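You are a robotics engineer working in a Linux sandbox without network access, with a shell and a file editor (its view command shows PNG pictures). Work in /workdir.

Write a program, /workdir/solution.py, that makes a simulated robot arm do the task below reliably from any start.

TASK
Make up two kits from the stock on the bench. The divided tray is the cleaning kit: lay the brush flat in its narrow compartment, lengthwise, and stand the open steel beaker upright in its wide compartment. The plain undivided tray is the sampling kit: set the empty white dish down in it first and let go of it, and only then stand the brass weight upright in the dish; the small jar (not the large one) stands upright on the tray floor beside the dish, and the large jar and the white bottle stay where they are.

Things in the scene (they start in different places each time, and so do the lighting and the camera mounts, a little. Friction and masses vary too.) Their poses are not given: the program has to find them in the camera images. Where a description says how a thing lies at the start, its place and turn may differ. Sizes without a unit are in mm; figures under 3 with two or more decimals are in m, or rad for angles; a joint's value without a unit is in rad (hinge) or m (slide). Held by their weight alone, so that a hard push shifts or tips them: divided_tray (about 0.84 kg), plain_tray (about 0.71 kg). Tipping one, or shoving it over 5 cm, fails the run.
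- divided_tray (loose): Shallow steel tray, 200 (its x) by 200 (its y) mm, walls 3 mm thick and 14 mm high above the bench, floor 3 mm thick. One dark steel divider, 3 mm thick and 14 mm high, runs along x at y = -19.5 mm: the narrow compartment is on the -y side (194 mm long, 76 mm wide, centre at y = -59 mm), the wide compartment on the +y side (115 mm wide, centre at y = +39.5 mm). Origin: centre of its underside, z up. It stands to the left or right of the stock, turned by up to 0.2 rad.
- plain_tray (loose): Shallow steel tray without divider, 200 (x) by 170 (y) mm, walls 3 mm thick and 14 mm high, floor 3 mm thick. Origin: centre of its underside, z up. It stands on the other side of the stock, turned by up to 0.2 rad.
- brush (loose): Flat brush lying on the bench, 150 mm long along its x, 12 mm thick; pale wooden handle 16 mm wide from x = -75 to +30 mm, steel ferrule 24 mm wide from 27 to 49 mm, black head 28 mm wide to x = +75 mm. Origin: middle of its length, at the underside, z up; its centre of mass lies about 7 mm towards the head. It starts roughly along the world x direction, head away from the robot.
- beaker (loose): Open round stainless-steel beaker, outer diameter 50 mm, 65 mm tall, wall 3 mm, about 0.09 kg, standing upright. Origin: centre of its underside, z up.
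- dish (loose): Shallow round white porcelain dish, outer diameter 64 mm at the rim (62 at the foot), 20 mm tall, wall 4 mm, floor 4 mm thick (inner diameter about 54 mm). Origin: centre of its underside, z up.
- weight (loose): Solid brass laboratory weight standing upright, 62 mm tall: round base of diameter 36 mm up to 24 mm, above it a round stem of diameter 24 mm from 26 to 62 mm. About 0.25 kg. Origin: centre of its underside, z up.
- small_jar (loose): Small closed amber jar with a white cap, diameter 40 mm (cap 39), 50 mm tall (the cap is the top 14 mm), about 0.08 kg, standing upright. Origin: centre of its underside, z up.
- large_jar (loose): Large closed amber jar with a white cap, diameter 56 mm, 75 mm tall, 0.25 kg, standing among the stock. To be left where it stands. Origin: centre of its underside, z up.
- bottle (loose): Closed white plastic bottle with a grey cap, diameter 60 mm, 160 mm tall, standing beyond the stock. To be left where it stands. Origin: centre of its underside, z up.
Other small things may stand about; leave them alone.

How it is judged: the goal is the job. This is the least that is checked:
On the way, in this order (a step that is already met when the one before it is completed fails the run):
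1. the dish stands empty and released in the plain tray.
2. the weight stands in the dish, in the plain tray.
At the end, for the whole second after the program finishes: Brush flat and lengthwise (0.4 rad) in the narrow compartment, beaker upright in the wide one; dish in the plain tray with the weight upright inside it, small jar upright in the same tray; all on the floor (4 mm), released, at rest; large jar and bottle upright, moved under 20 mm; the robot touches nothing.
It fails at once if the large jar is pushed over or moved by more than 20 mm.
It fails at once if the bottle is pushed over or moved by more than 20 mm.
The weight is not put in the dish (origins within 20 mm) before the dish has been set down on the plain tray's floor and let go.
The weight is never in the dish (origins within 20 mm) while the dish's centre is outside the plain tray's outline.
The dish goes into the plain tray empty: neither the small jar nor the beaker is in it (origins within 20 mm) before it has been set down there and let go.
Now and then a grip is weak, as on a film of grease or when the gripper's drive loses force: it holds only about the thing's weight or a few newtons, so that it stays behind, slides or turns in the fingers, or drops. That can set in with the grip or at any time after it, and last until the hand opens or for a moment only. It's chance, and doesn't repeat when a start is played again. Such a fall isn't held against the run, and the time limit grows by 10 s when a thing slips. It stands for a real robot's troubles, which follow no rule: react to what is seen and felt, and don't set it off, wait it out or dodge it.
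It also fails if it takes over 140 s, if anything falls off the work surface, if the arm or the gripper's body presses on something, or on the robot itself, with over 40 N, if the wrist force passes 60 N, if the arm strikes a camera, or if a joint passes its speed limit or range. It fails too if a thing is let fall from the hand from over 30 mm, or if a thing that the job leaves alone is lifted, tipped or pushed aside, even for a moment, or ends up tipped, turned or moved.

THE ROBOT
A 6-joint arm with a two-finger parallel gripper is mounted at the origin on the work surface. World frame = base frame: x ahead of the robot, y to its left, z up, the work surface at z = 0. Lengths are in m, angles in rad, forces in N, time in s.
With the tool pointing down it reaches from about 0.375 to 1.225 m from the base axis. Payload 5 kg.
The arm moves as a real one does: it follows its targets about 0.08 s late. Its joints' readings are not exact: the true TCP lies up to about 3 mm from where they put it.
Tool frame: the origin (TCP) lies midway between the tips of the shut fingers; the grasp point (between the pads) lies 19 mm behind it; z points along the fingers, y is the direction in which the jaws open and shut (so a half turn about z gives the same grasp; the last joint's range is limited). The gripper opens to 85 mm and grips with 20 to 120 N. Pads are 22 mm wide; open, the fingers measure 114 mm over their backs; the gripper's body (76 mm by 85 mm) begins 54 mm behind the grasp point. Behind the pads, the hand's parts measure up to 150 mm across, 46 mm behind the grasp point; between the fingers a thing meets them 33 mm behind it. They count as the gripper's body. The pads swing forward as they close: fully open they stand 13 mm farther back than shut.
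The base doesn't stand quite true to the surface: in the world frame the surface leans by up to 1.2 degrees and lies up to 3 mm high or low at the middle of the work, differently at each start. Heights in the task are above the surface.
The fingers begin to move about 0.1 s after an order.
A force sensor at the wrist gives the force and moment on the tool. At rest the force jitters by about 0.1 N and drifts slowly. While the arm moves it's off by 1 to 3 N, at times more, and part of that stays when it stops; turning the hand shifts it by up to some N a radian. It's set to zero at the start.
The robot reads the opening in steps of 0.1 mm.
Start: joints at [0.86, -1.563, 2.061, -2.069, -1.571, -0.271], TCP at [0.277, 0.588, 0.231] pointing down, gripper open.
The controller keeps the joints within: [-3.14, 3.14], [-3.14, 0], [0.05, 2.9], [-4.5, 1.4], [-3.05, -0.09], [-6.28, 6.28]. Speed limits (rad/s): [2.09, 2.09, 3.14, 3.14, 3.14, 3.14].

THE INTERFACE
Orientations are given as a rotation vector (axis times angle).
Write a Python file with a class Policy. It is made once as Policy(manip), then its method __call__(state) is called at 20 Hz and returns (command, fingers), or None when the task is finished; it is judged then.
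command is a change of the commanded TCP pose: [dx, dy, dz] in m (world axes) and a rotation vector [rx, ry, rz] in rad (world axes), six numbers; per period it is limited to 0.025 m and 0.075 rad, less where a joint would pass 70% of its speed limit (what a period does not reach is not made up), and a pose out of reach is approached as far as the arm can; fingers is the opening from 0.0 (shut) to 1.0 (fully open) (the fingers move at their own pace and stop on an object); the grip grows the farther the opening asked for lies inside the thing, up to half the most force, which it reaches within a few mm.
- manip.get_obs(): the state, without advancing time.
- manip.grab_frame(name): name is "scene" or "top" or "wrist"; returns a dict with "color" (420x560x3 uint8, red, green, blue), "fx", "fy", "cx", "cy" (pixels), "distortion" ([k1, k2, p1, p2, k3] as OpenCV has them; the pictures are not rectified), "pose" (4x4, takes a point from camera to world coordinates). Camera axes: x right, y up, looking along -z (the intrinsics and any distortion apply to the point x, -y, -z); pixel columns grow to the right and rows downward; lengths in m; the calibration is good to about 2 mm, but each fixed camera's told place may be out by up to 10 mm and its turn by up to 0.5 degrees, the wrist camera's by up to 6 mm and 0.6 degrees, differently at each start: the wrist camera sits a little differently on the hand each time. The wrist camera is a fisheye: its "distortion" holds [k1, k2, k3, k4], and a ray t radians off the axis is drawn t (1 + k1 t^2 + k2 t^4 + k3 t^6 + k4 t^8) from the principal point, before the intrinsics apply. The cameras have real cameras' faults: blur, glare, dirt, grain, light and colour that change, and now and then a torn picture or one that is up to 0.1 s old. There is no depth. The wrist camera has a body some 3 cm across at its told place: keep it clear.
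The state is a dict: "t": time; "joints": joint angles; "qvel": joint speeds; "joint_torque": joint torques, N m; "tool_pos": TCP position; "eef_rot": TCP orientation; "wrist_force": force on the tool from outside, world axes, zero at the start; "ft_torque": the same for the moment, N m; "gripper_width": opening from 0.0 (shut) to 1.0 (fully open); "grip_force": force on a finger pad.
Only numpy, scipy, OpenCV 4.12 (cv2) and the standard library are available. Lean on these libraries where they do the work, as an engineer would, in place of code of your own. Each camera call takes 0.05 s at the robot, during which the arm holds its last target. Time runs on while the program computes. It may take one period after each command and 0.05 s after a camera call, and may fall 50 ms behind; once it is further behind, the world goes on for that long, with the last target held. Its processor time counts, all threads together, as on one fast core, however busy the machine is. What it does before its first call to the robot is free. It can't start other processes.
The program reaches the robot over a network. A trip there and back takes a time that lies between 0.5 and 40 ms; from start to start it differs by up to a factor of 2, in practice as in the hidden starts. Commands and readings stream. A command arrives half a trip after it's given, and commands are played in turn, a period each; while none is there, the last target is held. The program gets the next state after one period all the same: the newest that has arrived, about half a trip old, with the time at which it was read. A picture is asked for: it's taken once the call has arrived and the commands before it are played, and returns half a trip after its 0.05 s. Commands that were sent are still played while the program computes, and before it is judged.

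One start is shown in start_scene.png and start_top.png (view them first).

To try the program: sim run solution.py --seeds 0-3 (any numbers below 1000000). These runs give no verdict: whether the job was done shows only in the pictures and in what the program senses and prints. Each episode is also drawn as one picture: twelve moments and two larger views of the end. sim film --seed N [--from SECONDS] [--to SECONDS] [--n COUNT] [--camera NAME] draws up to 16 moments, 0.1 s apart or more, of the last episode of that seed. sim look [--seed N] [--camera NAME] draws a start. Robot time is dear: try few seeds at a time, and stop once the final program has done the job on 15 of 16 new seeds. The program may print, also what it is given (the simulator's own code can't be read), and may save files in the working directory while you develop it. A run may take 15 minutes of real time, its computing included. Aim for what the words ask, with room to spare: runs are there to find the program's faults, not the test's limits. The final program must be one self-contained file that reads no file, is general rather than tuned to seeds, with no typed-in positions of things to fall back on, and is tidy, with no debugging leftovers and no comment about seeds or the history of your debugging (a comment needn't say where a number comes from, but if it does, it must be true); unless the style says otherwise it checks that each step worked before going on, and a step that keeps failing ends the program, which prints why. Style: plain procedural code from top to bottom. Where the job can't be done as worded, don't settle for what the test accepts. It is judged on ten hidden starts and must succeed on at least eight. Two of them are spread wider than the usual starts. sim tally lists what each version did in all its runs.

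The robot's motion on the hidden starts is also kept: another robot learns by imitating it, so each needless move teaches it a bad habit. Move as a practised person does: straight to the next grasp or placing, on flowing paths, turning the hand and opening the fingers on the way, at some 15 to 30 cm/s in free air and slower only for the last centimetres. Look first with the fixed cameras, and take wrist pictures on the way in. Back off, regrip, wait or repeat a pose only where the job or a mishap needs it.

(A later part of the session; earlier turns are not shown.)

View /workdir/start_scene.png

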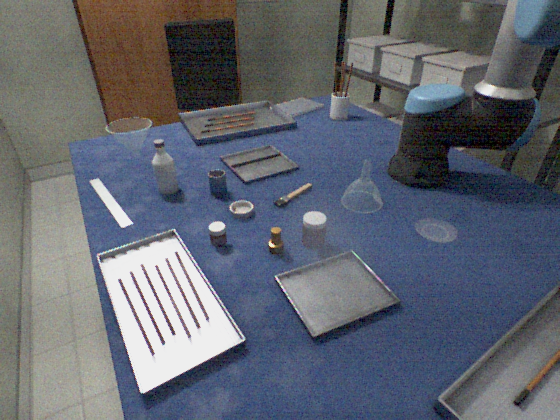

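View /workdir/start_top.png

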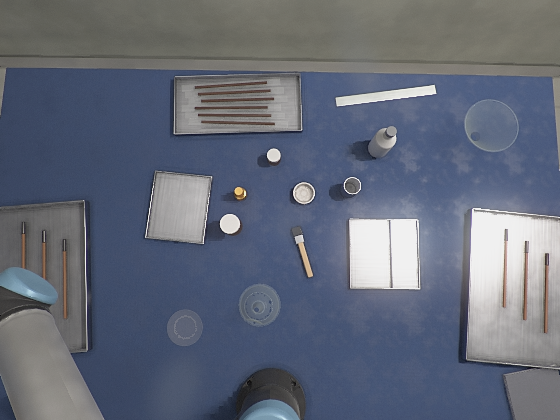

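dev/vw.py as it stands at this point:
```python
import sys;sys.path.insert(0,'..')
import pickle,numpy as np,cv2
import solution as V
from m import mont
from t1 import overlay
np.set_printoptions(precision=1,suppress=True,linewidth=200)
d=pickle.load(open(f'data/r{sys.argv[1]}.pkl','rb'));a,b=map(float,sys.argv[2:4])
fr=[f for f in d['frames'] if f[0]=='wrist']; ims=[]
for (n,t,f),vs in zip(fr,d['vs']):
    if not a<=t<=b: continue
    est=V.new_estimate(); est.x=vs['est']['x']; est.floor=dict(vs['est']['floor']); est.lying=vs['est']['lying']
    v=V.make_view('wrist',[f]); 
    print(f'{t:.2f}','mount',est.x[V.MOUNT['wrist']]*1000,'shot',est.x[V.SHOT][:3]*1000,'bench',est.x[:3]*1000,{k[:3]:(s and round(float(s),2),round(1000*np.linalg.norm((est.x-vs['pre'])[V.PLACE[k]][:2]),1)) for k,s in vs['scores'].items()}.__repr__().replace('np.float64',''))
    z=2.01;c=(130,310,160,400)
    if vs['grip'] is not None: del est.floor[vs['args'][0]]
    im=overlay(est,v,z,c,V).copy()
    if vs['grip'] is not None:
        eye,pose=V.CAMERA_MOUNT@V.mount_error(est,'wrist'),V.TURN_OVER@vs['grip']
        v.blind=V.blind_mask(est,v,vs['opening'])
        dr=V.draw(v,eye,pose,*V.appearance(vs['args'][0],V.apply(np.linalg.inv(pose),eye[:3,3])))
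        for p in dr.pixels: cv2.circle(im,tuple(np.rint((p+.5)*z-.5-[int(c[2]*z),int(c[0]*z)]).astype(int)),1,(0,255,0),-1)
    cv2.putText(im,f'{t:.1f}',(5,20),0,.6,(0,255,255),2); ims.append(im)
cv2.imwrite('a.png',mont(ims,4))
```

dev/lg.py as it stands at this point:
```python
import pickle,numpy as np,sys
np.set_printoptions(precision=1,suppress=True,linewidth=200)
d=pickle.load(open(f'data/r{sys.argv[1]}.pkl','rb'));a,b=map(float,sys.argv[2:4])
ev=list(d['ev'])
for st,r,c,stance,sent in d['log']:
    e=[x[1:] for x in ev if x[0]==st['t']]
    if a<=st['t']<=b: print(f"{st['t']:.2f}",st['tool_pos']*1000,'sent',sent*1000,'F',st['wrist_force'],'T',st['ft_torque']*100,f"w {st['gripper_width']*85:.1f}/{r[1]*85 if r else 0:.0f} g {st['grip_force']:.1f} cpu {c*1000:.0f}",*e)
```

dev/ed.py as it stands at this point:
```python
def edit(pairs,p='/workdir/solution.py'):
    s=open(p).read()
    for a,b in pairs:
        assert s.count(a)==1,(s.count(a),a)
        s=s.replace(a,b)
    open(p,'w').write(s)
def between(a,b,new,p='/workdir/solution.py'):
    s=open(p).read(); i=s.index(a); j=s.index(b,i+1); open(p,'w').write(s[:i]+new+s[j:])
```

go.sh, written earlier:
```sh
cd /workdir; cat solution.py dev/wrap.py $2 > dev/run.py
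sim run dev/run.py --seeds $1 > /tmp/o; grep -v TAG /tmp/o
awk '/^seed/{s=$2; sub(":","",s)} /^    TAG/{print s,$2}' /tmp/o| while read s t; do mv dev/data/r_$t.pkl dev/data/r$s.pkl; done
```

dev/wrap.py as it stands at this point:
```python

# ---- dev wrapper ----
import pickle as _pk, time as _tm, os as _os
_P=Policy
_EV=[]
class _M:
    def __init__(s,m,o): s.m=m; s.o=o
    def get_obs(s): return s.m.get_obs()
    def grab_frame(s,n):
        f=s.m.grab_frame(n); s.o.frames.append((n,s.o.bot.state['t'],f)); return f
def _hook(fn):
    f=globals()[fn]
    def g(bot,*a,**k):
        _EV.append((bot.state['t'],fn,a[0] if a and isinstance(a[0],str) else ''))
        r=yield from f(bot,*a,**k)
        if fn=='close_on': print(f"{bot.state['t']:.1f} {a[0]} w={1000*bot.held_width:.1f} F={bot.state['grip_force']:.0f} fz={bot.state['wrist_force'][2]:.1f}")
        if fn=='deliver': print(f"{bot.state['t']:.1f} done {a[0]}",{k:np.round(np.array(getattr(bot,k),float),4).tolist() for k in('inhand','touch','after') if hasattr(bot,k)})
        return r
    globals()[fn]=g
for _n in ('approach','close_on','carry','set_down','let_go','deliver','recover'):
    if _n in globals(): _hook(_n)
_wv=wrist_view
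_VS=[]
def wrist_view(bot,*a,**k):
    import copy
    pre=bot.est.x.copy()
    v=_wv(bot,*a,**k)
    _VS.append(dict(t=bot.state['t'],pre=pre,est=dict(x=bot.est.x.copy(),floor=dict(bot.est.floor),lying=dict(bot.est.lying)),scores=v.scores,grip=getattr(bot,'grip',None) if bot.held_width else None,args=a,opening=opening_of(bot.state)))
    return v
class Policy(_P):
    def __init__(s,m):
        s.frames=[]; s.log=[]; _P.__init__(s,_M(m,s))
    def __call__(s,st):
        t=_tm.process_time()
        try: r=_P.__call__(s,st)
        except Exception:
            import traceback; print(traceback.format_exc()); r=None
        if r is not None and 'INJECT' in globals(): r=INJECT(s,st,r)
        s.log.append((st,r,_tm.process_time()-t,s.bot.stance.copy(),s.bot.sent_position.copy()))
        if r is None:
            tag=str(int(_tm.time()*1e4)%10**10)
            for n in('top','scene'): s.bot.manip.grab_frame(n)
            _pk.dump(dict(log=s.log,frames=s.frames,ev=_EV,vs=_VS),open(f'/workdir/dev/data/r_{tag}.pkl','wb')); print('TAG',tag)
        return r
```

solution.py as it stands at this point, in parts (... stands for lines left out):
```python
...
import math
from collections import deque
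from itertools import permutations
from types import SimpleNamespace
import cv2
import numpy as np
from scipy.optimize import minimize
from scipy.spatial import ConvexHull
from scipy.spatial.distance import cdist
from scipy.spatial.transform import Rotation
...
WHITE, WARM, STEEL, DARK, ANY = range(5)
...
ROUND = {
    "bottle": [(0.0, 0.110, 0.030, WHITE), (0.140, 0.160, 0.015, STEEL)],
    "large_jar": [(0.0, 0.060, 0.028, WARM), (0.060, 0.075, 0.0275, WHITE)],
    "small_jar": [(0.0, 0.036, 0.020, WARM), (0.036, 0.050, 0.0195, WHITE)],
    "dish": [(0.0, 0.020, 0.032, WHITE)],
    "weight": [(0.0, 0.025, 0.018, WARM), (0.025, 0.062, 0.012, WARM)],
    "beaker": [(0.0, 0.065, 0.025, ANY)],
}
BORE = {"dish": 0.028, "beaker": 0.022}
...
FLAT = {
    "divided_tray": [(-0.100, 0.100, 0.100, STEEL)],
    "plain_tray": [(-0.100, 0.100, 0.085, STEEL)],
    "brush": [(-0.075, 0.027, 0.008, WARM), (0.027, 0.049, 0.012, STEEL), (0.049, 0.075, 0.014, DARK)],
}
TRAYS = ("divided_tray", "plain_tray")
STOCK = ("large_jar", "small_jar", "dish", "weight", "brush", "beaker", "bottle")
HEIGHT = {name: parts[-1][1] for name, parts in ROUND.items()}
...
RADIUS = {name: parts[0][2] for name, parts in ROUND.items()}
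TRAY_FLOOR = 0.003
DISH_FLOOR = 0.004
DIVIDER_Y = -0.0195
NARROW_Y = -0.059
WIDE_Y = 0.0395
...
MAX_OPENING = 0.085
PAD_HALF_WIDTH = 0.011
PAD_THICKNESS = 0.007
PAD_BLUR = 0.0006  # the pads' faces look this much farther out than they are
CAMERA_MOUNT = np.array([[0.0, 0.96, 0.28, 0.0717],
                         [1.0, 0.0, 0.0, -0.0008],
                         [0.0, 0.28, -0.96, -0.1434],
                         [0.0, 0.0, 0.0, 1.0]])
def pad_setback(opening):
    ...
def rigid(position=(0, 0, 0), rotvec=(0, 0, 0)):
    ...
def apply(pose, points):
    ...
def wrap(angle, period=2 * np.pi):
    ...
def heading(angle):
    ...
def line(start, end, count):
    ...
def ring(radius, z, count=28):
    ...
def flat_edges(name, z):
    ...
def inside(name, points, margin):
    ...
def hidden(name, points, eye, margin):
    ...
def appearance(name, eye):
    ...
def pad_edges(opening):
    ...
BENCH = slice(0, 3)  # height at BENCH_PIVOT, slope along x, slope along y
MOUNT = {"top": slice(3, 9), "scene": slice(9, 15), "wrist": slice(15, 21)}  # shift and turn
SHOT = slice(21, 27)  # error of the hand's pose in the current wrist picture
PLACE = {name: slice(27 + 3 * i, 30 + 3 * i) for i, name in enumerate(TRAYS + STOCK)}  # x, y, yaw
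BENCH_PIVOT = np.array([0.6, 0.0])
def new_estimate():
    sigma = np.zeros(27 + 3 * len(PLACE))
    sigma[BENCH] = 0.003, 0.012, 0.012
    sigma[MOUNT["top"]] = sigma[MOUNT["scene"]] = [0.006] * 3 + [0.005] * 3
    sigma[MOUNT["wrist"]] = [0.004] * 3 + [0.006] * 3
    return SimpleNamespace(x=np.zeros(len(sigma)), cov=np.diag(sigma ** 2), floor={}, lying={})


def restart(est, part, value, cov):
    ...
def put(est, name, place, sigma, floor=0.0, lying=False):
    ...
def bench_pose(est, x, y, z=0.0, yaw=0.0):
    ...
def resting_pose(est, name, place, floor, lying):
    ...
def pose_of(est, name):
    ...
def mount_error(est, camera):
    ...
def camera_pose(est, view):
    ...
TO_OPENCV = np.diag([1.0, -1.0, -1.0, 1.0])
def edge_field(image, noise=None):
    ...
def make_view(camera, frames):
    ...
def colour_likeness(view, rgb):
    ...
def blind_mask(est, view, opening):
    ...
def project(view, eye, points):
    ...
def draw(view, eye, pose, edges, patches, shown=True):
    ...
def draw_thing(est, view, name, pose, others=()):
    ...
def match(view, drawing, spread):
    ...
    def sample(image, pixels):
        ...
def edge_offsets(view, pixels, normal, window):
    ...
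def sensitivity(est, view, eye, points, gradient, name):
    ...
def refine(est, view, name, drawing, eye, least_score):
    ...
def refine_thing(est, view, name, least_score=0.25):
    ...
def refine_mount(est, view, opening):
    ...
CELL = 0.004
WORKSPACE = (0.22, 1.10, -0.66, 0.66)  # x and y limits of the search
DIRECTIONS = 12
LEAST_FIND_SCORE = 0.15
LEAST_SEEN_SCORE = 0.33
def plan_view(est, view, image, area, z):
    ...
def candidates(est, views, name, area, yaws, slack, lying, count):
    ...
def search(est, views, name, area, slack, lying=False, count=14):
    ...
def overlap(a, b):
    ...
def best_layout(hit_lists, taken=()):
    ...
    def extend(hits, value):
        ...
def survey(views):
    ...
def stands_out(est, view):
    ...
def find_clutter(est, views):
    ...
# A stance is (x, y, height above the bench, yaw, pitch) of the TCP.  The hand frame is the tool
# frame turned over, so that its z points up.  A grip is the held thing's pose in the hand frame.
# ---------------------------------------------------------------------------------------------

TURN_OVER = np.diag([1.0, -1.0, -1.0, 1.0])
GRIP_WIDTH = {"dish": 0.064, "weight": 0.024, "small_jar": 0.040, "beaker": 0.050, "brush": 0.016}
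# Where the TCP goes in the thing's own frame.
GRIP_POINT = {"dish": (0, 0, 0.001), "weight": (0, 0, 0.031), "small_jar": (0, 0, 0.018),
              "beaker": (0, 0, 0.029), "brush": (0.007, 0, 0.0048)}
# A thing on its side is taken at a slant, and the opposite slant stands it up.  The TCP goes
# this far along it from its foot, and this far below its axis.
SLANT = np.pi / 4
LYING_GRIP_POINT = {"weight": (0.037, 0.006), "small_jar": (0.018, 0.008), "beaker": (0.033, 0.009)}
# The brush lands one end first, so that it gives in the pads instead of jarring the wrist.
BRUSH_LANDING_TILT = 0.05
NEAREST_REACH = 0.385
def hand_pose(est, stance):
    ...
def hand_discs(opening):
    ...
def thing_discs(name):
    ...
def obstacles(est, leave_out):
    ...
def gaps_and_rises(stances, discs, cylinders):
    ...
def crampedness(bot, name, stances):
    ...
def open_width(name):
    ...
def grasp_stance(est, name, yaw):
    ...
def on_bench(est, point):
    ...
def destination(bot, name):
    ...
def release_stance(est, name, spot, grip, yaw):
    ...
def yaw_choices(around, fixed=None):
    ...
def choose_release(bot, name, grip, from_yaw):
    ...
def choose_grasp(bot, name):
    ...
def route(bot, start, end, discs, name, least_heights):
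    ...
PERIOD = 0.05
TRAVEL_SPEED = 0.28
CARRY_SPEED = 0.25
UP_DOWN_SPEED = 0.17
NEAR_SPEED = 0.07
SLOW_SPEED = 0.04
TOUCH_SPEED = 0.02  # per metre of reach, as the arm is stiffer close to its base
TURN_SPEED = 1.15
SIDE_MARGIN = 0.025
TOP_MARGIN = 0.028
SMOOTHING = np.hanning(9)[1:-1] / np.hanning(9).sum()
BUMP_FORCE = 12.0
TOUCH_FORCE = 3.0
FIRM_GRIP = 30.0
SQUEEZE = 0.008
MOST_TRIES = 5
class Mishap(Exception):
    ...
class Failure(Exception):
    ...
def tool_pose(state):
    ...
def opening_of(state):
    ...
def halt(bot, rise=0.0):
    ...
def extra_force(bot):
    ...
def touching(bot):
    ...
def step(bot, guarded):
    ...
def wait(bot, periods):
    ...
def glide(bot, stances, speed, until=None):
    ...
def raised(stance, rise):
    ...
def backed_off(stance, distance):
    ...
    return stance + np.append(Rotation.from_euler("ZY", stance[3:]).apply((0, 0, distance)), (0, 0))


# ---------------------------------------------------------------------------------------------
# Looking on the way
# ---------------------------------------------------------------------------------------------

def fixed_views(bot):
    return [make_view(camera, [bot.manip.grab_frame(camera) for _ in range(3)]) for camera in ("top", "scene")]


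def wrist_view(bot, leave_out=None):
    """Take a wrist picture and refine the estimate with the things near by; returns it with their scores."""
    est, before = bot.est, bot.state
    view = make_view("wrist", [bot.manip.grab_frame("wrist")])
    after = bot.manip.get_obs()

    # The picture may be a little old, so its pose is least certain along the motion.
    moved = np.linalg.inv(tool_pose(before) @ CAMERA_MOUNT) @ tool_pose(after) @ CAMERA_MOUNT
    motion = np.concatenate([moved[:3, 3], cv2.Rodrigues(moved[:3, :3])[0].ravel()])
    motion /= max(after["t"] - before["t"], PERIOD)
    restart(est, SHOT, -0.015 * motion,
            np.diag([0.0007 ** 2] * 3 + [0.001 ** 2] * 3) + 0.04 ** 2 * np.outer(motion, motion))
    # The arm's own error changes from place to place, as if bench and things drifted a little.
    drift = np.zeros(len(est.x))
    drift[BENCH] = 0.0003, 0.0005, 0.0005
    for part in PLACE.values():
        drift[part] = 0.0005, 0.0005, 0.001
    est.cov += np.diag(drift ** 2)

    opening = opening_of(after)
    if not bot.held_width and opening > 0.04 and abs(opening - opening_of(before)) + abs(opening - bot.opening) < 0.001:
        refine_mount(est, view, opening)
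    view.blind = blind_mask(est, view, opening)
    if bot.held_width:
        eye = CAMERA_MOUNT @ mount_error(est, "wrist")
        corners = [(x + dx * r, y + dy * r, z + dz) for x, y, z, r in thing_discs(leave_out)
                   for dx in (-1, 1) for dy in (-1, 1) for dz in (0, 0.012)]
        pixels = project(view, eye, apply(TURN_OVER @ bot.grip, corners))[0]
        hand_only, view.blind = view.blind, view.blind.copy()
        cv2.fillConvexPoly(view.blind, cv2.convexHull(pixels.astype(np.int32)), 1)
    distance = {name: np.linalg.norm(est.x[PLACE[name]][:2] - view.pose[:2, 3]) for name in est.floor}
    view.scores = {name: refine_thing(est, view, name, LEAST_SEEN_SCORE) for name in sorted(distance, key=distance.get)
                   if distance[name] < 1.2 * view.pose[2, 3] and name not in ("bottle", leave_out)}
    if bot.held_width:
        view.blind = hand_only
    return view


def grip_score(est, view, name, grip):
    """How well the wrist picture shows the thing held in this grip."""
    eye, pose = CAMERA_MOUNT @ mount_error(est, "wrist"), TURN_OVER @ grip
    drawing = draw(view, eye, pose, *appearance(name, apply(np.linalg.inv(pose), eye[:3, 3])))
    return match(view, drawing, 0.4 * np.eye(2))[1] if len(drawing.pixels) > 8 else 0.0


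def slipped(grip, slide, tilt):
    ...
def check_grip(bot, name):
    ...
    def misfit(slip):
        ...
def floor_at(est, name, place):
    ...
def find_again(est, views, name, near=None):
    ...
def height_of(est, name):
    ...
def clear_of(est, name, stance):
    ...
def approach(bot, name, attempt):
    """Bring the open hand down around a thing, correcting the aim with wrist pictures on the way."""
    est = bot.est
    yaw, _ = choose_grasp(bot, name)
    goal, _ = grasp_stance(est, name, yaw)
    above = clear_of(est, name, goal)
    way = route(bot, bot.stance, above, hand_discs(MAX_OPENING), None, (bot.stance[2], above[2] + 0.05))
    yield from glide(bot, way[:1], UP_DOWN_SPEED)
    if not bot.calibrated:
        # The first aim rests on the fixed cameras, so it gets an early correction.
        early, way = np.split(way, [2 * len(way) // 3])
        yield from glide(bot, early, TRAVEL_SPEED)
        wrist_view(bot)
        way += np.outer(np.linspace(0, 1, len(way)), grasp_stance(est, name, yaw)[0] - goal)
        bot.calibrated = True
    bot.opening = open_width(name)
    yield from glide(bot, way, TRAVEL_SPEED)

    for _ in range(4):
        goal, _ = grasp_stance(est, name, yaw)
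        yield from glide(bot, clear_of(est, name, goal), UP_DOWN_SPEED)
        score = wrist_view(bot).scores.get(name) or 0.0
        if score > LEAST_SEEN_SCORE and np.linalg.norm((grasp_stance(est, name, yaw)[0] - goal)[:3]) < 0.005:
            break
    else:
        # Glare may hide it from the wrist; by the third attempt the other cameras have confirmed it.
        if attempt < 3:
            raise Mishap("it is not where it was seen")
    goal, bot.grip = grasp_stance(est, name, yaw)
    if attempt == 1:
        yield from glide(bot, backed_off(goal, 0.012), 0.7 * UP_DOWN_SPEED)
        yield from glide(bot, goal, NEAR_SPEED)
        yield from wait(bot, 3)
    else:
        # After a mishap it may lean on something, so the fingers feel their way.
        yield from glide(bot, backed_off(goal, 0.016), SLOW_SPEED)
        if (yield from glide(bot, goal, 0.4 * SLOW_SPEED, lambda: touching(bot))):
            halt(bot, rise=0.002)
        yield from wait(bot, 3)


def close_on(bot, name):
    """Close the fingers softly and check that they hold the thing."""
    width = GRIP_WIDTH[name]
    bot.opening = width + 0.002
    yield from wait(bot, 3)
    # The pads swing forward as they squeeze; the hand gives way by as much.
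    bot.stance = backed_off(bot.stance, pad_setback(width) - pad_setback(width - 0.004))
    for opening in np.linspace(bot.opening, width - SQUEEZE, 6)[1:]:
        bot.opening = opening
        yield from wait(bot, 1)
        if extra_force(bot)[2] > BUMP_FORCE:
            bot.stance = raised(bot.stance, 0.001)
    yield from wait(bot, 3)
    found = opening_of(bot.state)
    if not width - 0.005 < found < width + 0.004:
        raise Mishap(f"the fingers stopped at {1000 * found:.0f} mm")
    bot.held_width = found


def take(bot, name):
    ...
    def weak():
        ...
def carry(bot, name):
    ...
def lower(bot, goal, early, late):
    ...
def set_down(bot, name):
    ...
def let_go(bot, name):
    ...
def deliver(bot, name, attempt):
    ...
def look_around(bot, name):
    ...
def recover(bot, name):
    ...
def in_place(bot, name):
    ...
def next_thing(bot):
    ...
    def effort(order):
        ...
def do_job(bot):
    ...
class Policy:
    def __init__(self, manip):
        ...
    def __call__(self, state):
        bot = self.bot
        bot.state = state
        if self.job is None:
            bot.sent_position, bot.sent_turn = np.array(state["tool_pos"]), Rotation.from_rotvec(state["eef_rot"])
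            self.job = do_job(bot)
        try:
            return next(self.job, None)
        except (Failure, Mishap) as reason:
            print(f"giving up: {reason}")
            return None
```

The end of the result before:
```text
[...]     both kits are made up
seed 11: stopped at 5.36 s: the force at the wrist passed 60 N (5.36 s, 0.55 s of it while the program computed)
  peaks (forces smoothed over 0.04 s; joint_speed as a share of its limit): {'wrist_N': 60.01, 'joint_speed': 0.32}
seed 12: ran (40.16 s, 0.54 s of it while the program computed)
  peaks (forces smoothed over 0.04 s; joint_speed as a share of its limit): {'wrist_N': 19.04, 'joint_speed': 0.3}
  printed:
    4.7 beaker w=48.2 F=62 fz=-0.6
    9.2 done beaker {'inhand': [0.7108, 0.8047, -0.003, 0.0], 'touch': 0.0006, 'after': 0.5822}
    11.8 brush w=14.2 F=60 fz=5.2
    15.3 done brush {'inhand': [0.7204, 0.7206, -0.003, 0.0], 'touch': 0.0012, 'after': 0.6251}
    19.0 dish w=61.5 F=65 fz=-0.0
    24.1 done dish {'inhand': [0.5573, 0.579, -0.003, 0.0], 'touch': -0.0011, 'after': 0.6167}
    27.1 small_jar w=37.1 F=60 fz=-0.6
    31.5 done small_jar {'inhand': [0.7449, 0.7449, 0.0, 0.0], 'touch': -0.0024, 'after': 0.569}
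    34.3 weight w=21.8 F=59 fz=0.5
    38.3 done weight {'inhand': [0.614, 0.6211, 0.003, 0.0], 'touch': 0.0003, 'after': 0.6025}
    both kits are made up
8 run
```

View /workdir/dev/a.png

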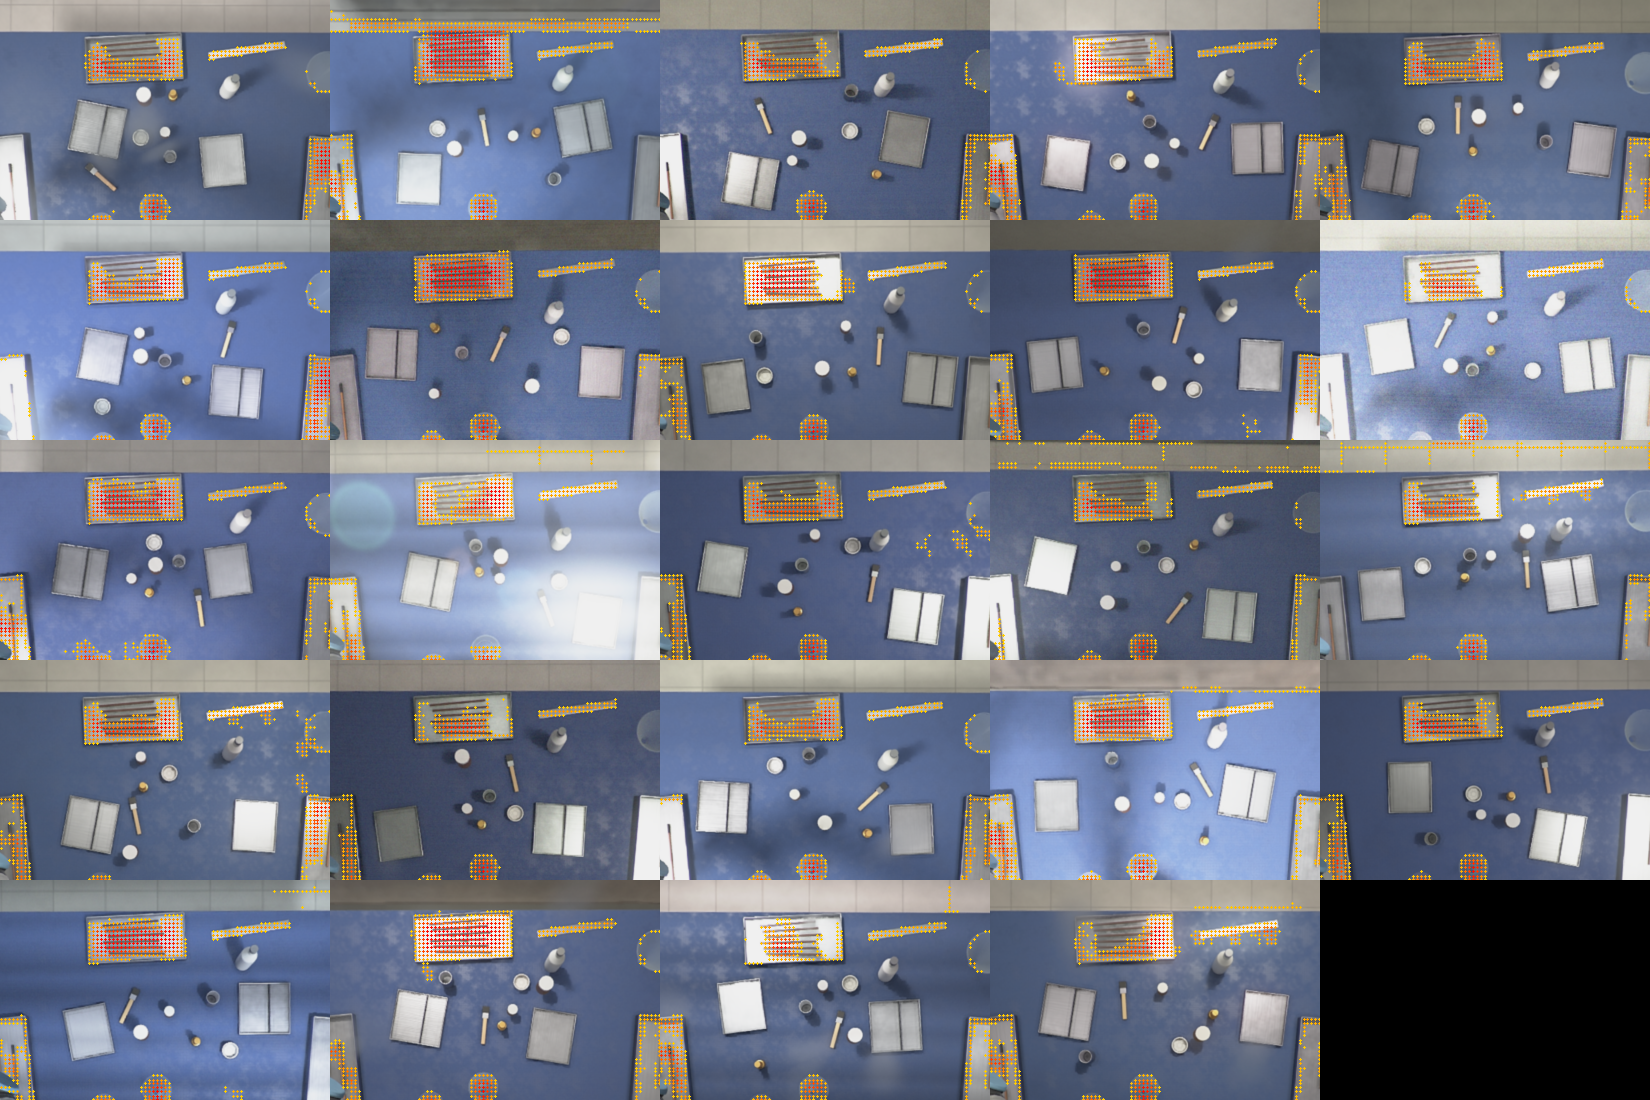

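```bash
cd /workdir/dev; sim film --seed 11 --from 4.0 --to 5.4 --n 8 --camera wrist; python3 - <<'E'
s=open('wrap.py').read()
s=s.replace("""        if r is None:
            tag""","""        if r is not None and (np.linalg.norm(st['wrist_force'])>24 or _DUMP(s)):
            s.tag=getattr(s,'tag',None) or str(int(_tm.time()*1e4)%10**10)
            _pk.dump(dict(log=s.log,frames=s.frames,ev=_EV,vs=_VS),open(f'/workdir/dev/data/r_{s.tag}.pkl','wb')); print('TAG',s.tag)
        if r is None:
            tag""").replace("tag=str(int(_tm.time()*1e4)%10**10)\n            for","tag=getattr(s,'tag',None) or str(int(_tm.time()*1e4)%10**10)\n            for").replace("class Policy(_P):","def _DUMP(s): return False\nclass Policy(_P):")
open('wrap.py','w').write(s)
E
sed -i 's/print s,$2}/print s,$2}/; s#/tmp/o| while#/tmp/o| uniq | while#' go.sh
cat > d11.py <<'E'

def _DUMP(s): return len(_EV) and _EV[-1][1]=='close_on' and _EV[-1][0]==s.bot.state['t'] and s.bot.state['t']<8
E
bash go.sh 11 dev/d11.py; python3 vw.py 11 0 8; python3 lg.py 11 4.6 5.8 | cut -c1-150
```

View /workdir/dev/a.png

```text
picture: /workdir/dev/pics/part_0_11.png
seed 11: stopped at 5.30 s: the force at the wrist passed 60 N (5.3 s, 0.51 s of it while the program computed)
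  peaks (forces smoothed over 0.04 s; joint_speed as a share of its limit): {'wrist_N': 62.61, 'joint_speed': 0.32}
  printed:
seed 11 drawn, picture: /workdir/pics/film_53_11.png
1 run
0.00 mount [-3.2  3.9 -0.7  2.5  0.7  0.2] shot [-0. -0.  0.] bench [ -2.5 -12.8   6.4] {}
3.03 mount [-2.6  3.  -0.   8.9  5.5  0.2] shot [-2.4  1.9  1.6] bench [-8.7 -6.3  3. ] {'div': (0.69, (8.2)), 'wei': (0.65, (8.5)), 'sma': (0.68, (7.8)), 'bea': (0.53, (8.3)), 'lar': (0.68, (8.0))}
4.48 mount [-2.3  3.   0.1  9.7  8.2  1.1] shot [ 0.4  0.5 -6.1] bench [-8.8 -4.4  6.1] {'dis': (0.56, (1.0)), 'bru': (0.75, (2.4)), 'sma': (0.67, (0.3)), 'lar': (0.71, (2.2))}
4.64 [ 535.2 -255.    42.8] sent [ 534.8 -254.5   23.7] F [-0.2 -0.   1.8] T [-5.6 -4.7 -0.7] w 85.0/85 g 0.0 cpu 0
4.69 [ 535.2 -255.    35.6] sent [ 534.7 -254.3   16.5] F [-0.6 -0.4 -0. ] T [-2.2 -3.  -0.9] w 85.0/85 g 0.0 cpu 0
4.74 [ 534.9 -254.7   27.8] sent [ 534.5 -254.1   10.2] F [-0.6  1.  -0.9] T [-1.8 -0.6 -0.1] w 85.0/85 g 0.0 cpu 0
4.79 [ 534.8 -254.5   20.3] sent [ 534.5 -253.9    4.9] F [-0.2  0.5 -0. ] T [-1.6  0.2  0.1] w 85.0/85 g 0.0 cpu 0
4.84 [ 534.6 -254.2   13.5] sent [ 534.4 -253.7    0.6] F [ 0.  -0.3 -0.6] T [-1.2 -0.7 -0.4] w 85.0/85 g 0.0 cpu 0
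4.89 [ 534.4 -254.     7.7] sent [ 534.4 -253.7   -2.8] F [-0.3 -0.2 -0.5] T [-1.9  0.1  1.5] w 85.0/85 g 0.0 cpu 0
4.94 [ 534.3 -253.8    2.9] sent [ 534.3 -253.6   -5.4] F [ 0.8 -0.5 -0.7] T [-1.3 -0.8  0.1] w 85.0/85 g 0.0 cpu 0
4.99 [ 534.3 -253.6   -0.9] sent [ 534.3 -253.6   -7.3] F [ 0.2 -0.8 -0.4] T [-1.4 -0.5 -0.9] w 85.0/85 g 0.0 cpu 0
5.04 [ 534.2 -253.6   -4. ] sent [ 534.3 -253.6   -8.4] F [-0.4 -0.6  0. ] T [-0.7 -0.2 -0.1] w 85.0/66 g 0.0 cpu 0 ('close_on', 'dish')
5.09 [ 534.2 -253.5   -6.3] sent [ 534.3 -253.6   -8.9] F [-0.9  0.  -0.3] T [-2.2 -1.   0.6] w 85.0/66 g 0.0 cpu 1
5.14 [ 534.2 -253.5   -7.8] sent [ 534.3 -253.6   -9. ] F [-0.3  0.2 -0.2] T [-1.2 -1.5 -0. ] w 85.0/66 g 0.0 cpu 0
5.19 [ 534.2 -253.5   -8.7] sent [ 534.3 -253.6   -9. ] F [ 0.1  0.1 -0.1] T [-3.1 -1.   0.5] w 79.5/64 g 0.0 cpu 0
5.24 [ 535.4 -254.1   -8.3] sent [ 534.3 -253.6   -8.8] F [21.8  4.6 24.5] T [ 110.  -703.7   37. ] w 72.8/62 g 12.3 cpu 0
5.29 [ 536.1 -255.    -7.4] sent [ 534.3 -253.6   -8.5] F [-23.3   8.8  69.5] T [216.1 602.3  -7.8] w 66.7/60 g 35.3 cpu 1
```

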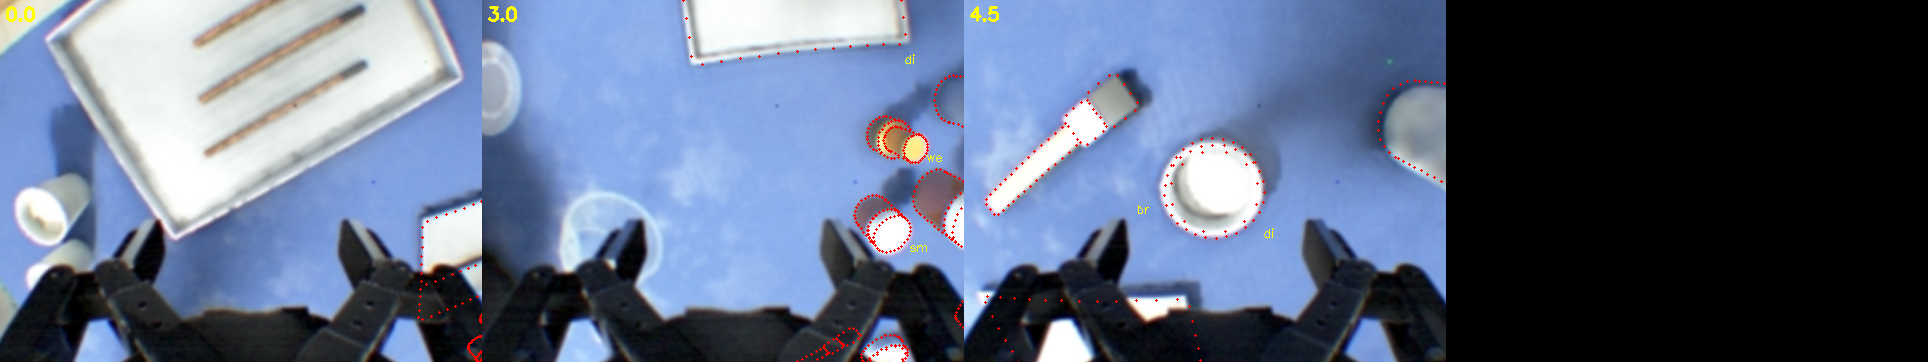

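```bash
cd /workdir/dev; cat > dl.py <<'E'
import sys;sys.path.insert(0,'..')
import pickle,numpy as np,cv2
import solution as V
np.set_printoptions(precision=1,suppress=True,linewidth=200)
for s in (1,2,3,4,5,6,7,8,9,10,12):
    d=pickle.load(open(f'data/r{s}.pkl','rb')); T=[l[0]['t'] for l in d['log']]; o=[];o2=[]
    fr=[f for f in d['frames'] if f[0]=='wrist']
    for (n,t,f),vs in zip(fr,d['vs']):
        i=T.index(vs['t'])
        if i<2: continue
        a,b=d['log'][i-1][0],d['log'][i][0]
        m=np.linalg.inv(V.tool_pose(a)@V.CAMERA_MOUNT)@V.tool_pose(b)@V.CAMERA_MOUNT
        v=m[:3,3]/(b['t']-a['t'])
        pb=(np.linalg.inv(V.tool_pose(b)@V.CAMERA_MOUNT)@f['pose'])[:3,3]
        if np.linalg.norm(v)>.1 and t>8: o.append(-vs['est']['x'][V.SHOT][:3]@v/(v@v)*1000); o2.append(pb@v/(v@v)*1000)
    print(s,np.rint(o).astype(int),'told lead',np.round(np.mean(o2)),'bench',d['vs'][-1]['est']['x'][:3]*1000,'h hist',np.array([v['est']['x'][0]*1000 for v in d['vs'][:7]]))
E
python3 dl.py
```

```text
1 [11  6 14  9 -8  9  0  1  8 17  2 -5] told lead -10.0 bench [-3.  -8.3 -0. ] h hist [-2.7 -2.3 -2.7 -1.8 -1.7 -1.7 -1.1]
2 [ 28 -10   1   6  -2   3   0  -1  17  38   1 -15] told lead 2.0 bench [-0.9 12.4  9.6] h hist [-0.8 -2.3 -3.  -3.  -1.5 -1.4 -1.8]
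3 [-17   7   0  -1 -16  25 -11 -17  36   1   3  -8] told lead -2.0 bench [-2.5 15.2 11.4] h hist [-1.6 -2.6 -2.7 -2.7 -3.3 -3.1 -3.4]
4 [ -4 -23   5 -37   3   1  13 -12   7   8   8  12  -7] told lead -15.0 bench [-0.4 -6.4  2.3] h hist [1.2 0.6 0.1 0.4 0.4 0.3 0.3]
5 [19 -4 -2  5  9 -4 22  7 -4 17 -6  2] told lead -11.0 bench [-1.1 -0.4 11.7] h hist [-0.2 -1.1 -1.7 -0.1  0.1  0.2 -0. ]
6 [-16  -6   0  17  -4  16  -6  12 -14  -1  18   5  15] told lead 2.0 bench [  0.2 -10.    5.6] h hist [ 0.7  0.5 -0.   0.2 -0.4  0.   0.8]
7 [-12   2  14 -18   0  16   2   1  -2   2   0  -4] told lead -8.0 bench [-0.2  9.3 14.6] h hist [-1.8 -0.2 -1.  -0.9  0.2 -0.1  0.1]
8 [ -7  42  15 -14   9   0  21   4  -8  12   0 -13] told lead -6.0 bench [ 1.   2.7 -3.3] h hist [2.  3.2 2.8 1.4 1.1 1.  0.9]
9 [  6 -11   1   0   0   0  -3  -3  -3   2   2  -2  24] told lead 1.0 bench [-2.  -6.6 -6.3] h hist [-1.1 -1.8 -1.6 -1.4 -1.7 -1.8 -1.6]
10 [ 12 -13   2  19   5   4  12  -9  -8  24   6   2 -14] told lead -9.0 bench [-0.2 -5.1  4. ] h hist [-1.  -3.9 -4.  -2.8 -2.6 -2.2 -2.2]
12 [ 3 -7 -4 -8  7  4 -8 -1 -4  7 -2 -3] told lead -9.0 bench [ 0.4 10.3 -3.8] h hist [-0.1 -0.7 -0.2  0.8  0.6  0.3 -0.2]
```

```bash
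cd /workdir/dev; python3 - <<'E'
from ed import *
between("def wrist_view(","def grip_score(",'''def begin_shot(est, motion):
    """Prepare the estimate for a wrist picture taken in this motion (speed and spin in the camera frame)."""
    speed = np.linalg.norm(motion[:3]) + 0.2 * np.linalg.norm(motion[3:])
    jitter = np.repeat([0.0005 + 0.006 * speed, 0.001 + 0.015 * speed], 3)
    restart(est, SHOT, 0, np.diag(jitter ** 2) + STALE_AGE ** 2 * np.outer(motion, motion))
    # The arm's own error changes from place to place, as if bench and things drifted a little.
    drift = np.zeros(len(est.x))
    drift[BENCH] = 0.0005
    for part in PLACE.values():
        drift[part] = 0.0005, 0.0005, 0.001
    est.cov += np.diag(drift ** 2)


def end_shot(est, motion):
    """Most pictures are fresh: unless this one is clearly old, take its age to be nil."""
    row = np.zeros(len(est.x))
    row[SHOT] = motion * np.repeat([1, 0.04], 3)
    row /= row[SHOT] @ motion + 1e-9
    age, variance = row @ est.x, row @ est.cov @ row + FRESH_AGE ** 2
    if age ** 2 < 9 * variance:
        cross = est.cov @ row
        est.x -= cross * age / variance
        est.cov -= np.outer(cross, cross) / variance


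def wrist_view(bot, leave_out=None):
    """Take a wrist picture and refine the estimate with the things near by; returns it with their scores."""
    est, before, now = bot.est, bot.last_state, bot.state
    view = make_view("wrist", [bot.manip.grab_frame("wrist")])
    moved = np.linalg.inv(tool_pose(before) @ CAMERA_MOUNT) @ tool_pose(now) @ CAMERA_MOUNT
    motion = np.append(moved[:3, 3], cv2.Rodrigues(moved[:3, :3])[0]) / max(now["t"] - before["t"], PERIOD)
    begin_shot(est, motion)

    opening = opening_of(now)
    if opening > 0.04 and abs(opening - bot.opening) < 0.0005 and abs(opening - opening_of(before)) < 0.0005:
        refine_mount(est, view, opening)
    hand = blind_mask(est, view, opening)
    view.blind = hand | load_mask(est, view, leave_out, bot.grip) if bot.held_width else hand
    distance = {name: np.linalg.norm(est.x[PLACE[name]][:2] - view.pose[:2, 3]) for name in est.floor}
    view.scores = {name: refine_thing(est, view, name, LEAST_SEEN_SCORE) for name in sorted(distance, key=distance.get)
                   if distance[name] < 1.2 * view.pose[2, 3] and name not in ("bottle", leave_out)}
    view.blind = hand
    end_shot(est, motion)
    return view


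def load_mask(est, view, name, grip):
    """The part of the wrist picture that the held thing covers."""
    corners = [(x + dx * r, y + dy * r, z + dz) for x, y, z, r in thing_discs(name)
               for dx in (-1, 1) for dy in (-1, 1) for dz in (0, 0.012)]
    pixels = project(view, CAMERA_MOUNT @ mount_error(est, "wrist"), apply(TURN_OVER @ grip, corners))[0]
    return cv2.fillConvexPoly(np.zeros(view.cos2.shape, np.uint8), cv2.convexHull(pixels.astype(np.int32)), 1)


''')
edit([("def fixed_views(bot):","FRESH_AGE = 0.006  # s, scatter of a fresh picture's age\nSTALE_AGE = 0.04\n\n\ndef fixed_views(bot):"),
("        bot.state = state\n","        bot.last_state, bot.state = bot.state or state, state\n"),
("sigma[BENCH] = 0.003, 0.012, 0.012","sigma[BENCH] = 0.002, 0.011, 0.011"),
('"dish": (0, 0, 0.001)','"dish": (0, 0, 0.002)'),
])
between("    goal, bot.grip = grasp_stance(est, name, yaw)\n    if attempt","def close_on",'''
    # A last, close picture settles the height.
    goal, _ = grasp_stance(est, name, yaw)
    yield from glide(bot, backed_off(goal, 0.016), 0.7 * UP_DOWN_SPEED if attempt == 1 else SLOW_SPEED)
    if attempt == 1:
        yield from glide(bot, backed_off(goal, 0.006), NEAR_SPEED)
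    wrist_view(bot)
    goal, bot.grip = grasp_stance(est, name, yaw)
    if attempt == 1:
        yield from glide(bot, goal, SLOW_SPEED)
    elif (yield from glide(bot, goal, 0.4 * SLOW_SPEED, lambda: touching(bot))):
        # After a mishap it may lean on something, so the fingers feel their way.
        halt(bot, rise=0.002)
    yield from wait(bot, 2)


''')
E
cat > rp.py <<'E'
import sys;sys.path.insert(0,'..')
import pickle,numpy as np,cv2
from types import SimpleNamespace as N
import solution as V
np.set_printoptions(precision=1,suppress=True,linewidth=200)
for s in sys.argv[1:]:
    d=pickle.load(open(f'data/r{s}.pkl','rb')); T=[l[0]['t'] for l in d['log']]
    F=d['frames']; est=V.survey([V.make_view('top',[f[2] for f in F[:3]]),V.make_view('scene',[f[2] for f in F[3:6]])])
    fr=[f for f in F if f[0]=='wrist']; t1=[e[0] for e in d['ev'] if e[1]=='close_on'][0]
    p=d['log'][T.index(t1)][0]['tool_pos']; o=[V.bench_pose(est,*p[:2])[2,3]]
    for (n,t,f),vs in zip(fr,d['vs']):
        if t>t1: break
        i=T.index(t); l=d['log'][max(i-1,0)]
        bot=N(est=est,last_state=l[0],state=d['log'][i][0],manip=N(grab_frame=lambda n:f),opening=l[1][1]*.085,held_width=None)
        V.wrist_view(bot); o.append(V.bench_pose(est,*p[:2])[2,3])
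    e2=V.new_estimate(); e2.x=d['vs'][-1]['est']['x']
    print(s,np.array(o)*1000,'final',round(V.bench_pose(e2,*p[:2])[2,3]*1000,1))
E
python3 rp.py 1 2 3 4 5 6 7 8 9 10 11 12
```

```text
1 [-0.2 -0.2 -0.1 -1.7] final -2.8
2 [4.2 4.2 2.7 2.  1.6] final 1.7
3 [-0.1 -0.2 -0.2 -2.3] final -3.2
4 [-1.2  0.3  0.8 -0.1] final 0.2
5 [3.3 3.3 3.  0.5] final 1.9
6 [-0.3  1.   1.   1. ] final 1.3
7 [2.7 1.7 1.1 0.1 1.3] final 2.1
8 [-0.1  0.7  1.4 -0.4] final 1.0
9 [ 0.   0.4 -0.4 -0.4] final -1.6
10 [-0.7 -0.3  0.2 -0. ] final -0.5
11 [-1.8 -1.8 -2.9 -4.2] final -10.0
12 [-1.3 -0.3 -0.2  0.6] final -0.1
```

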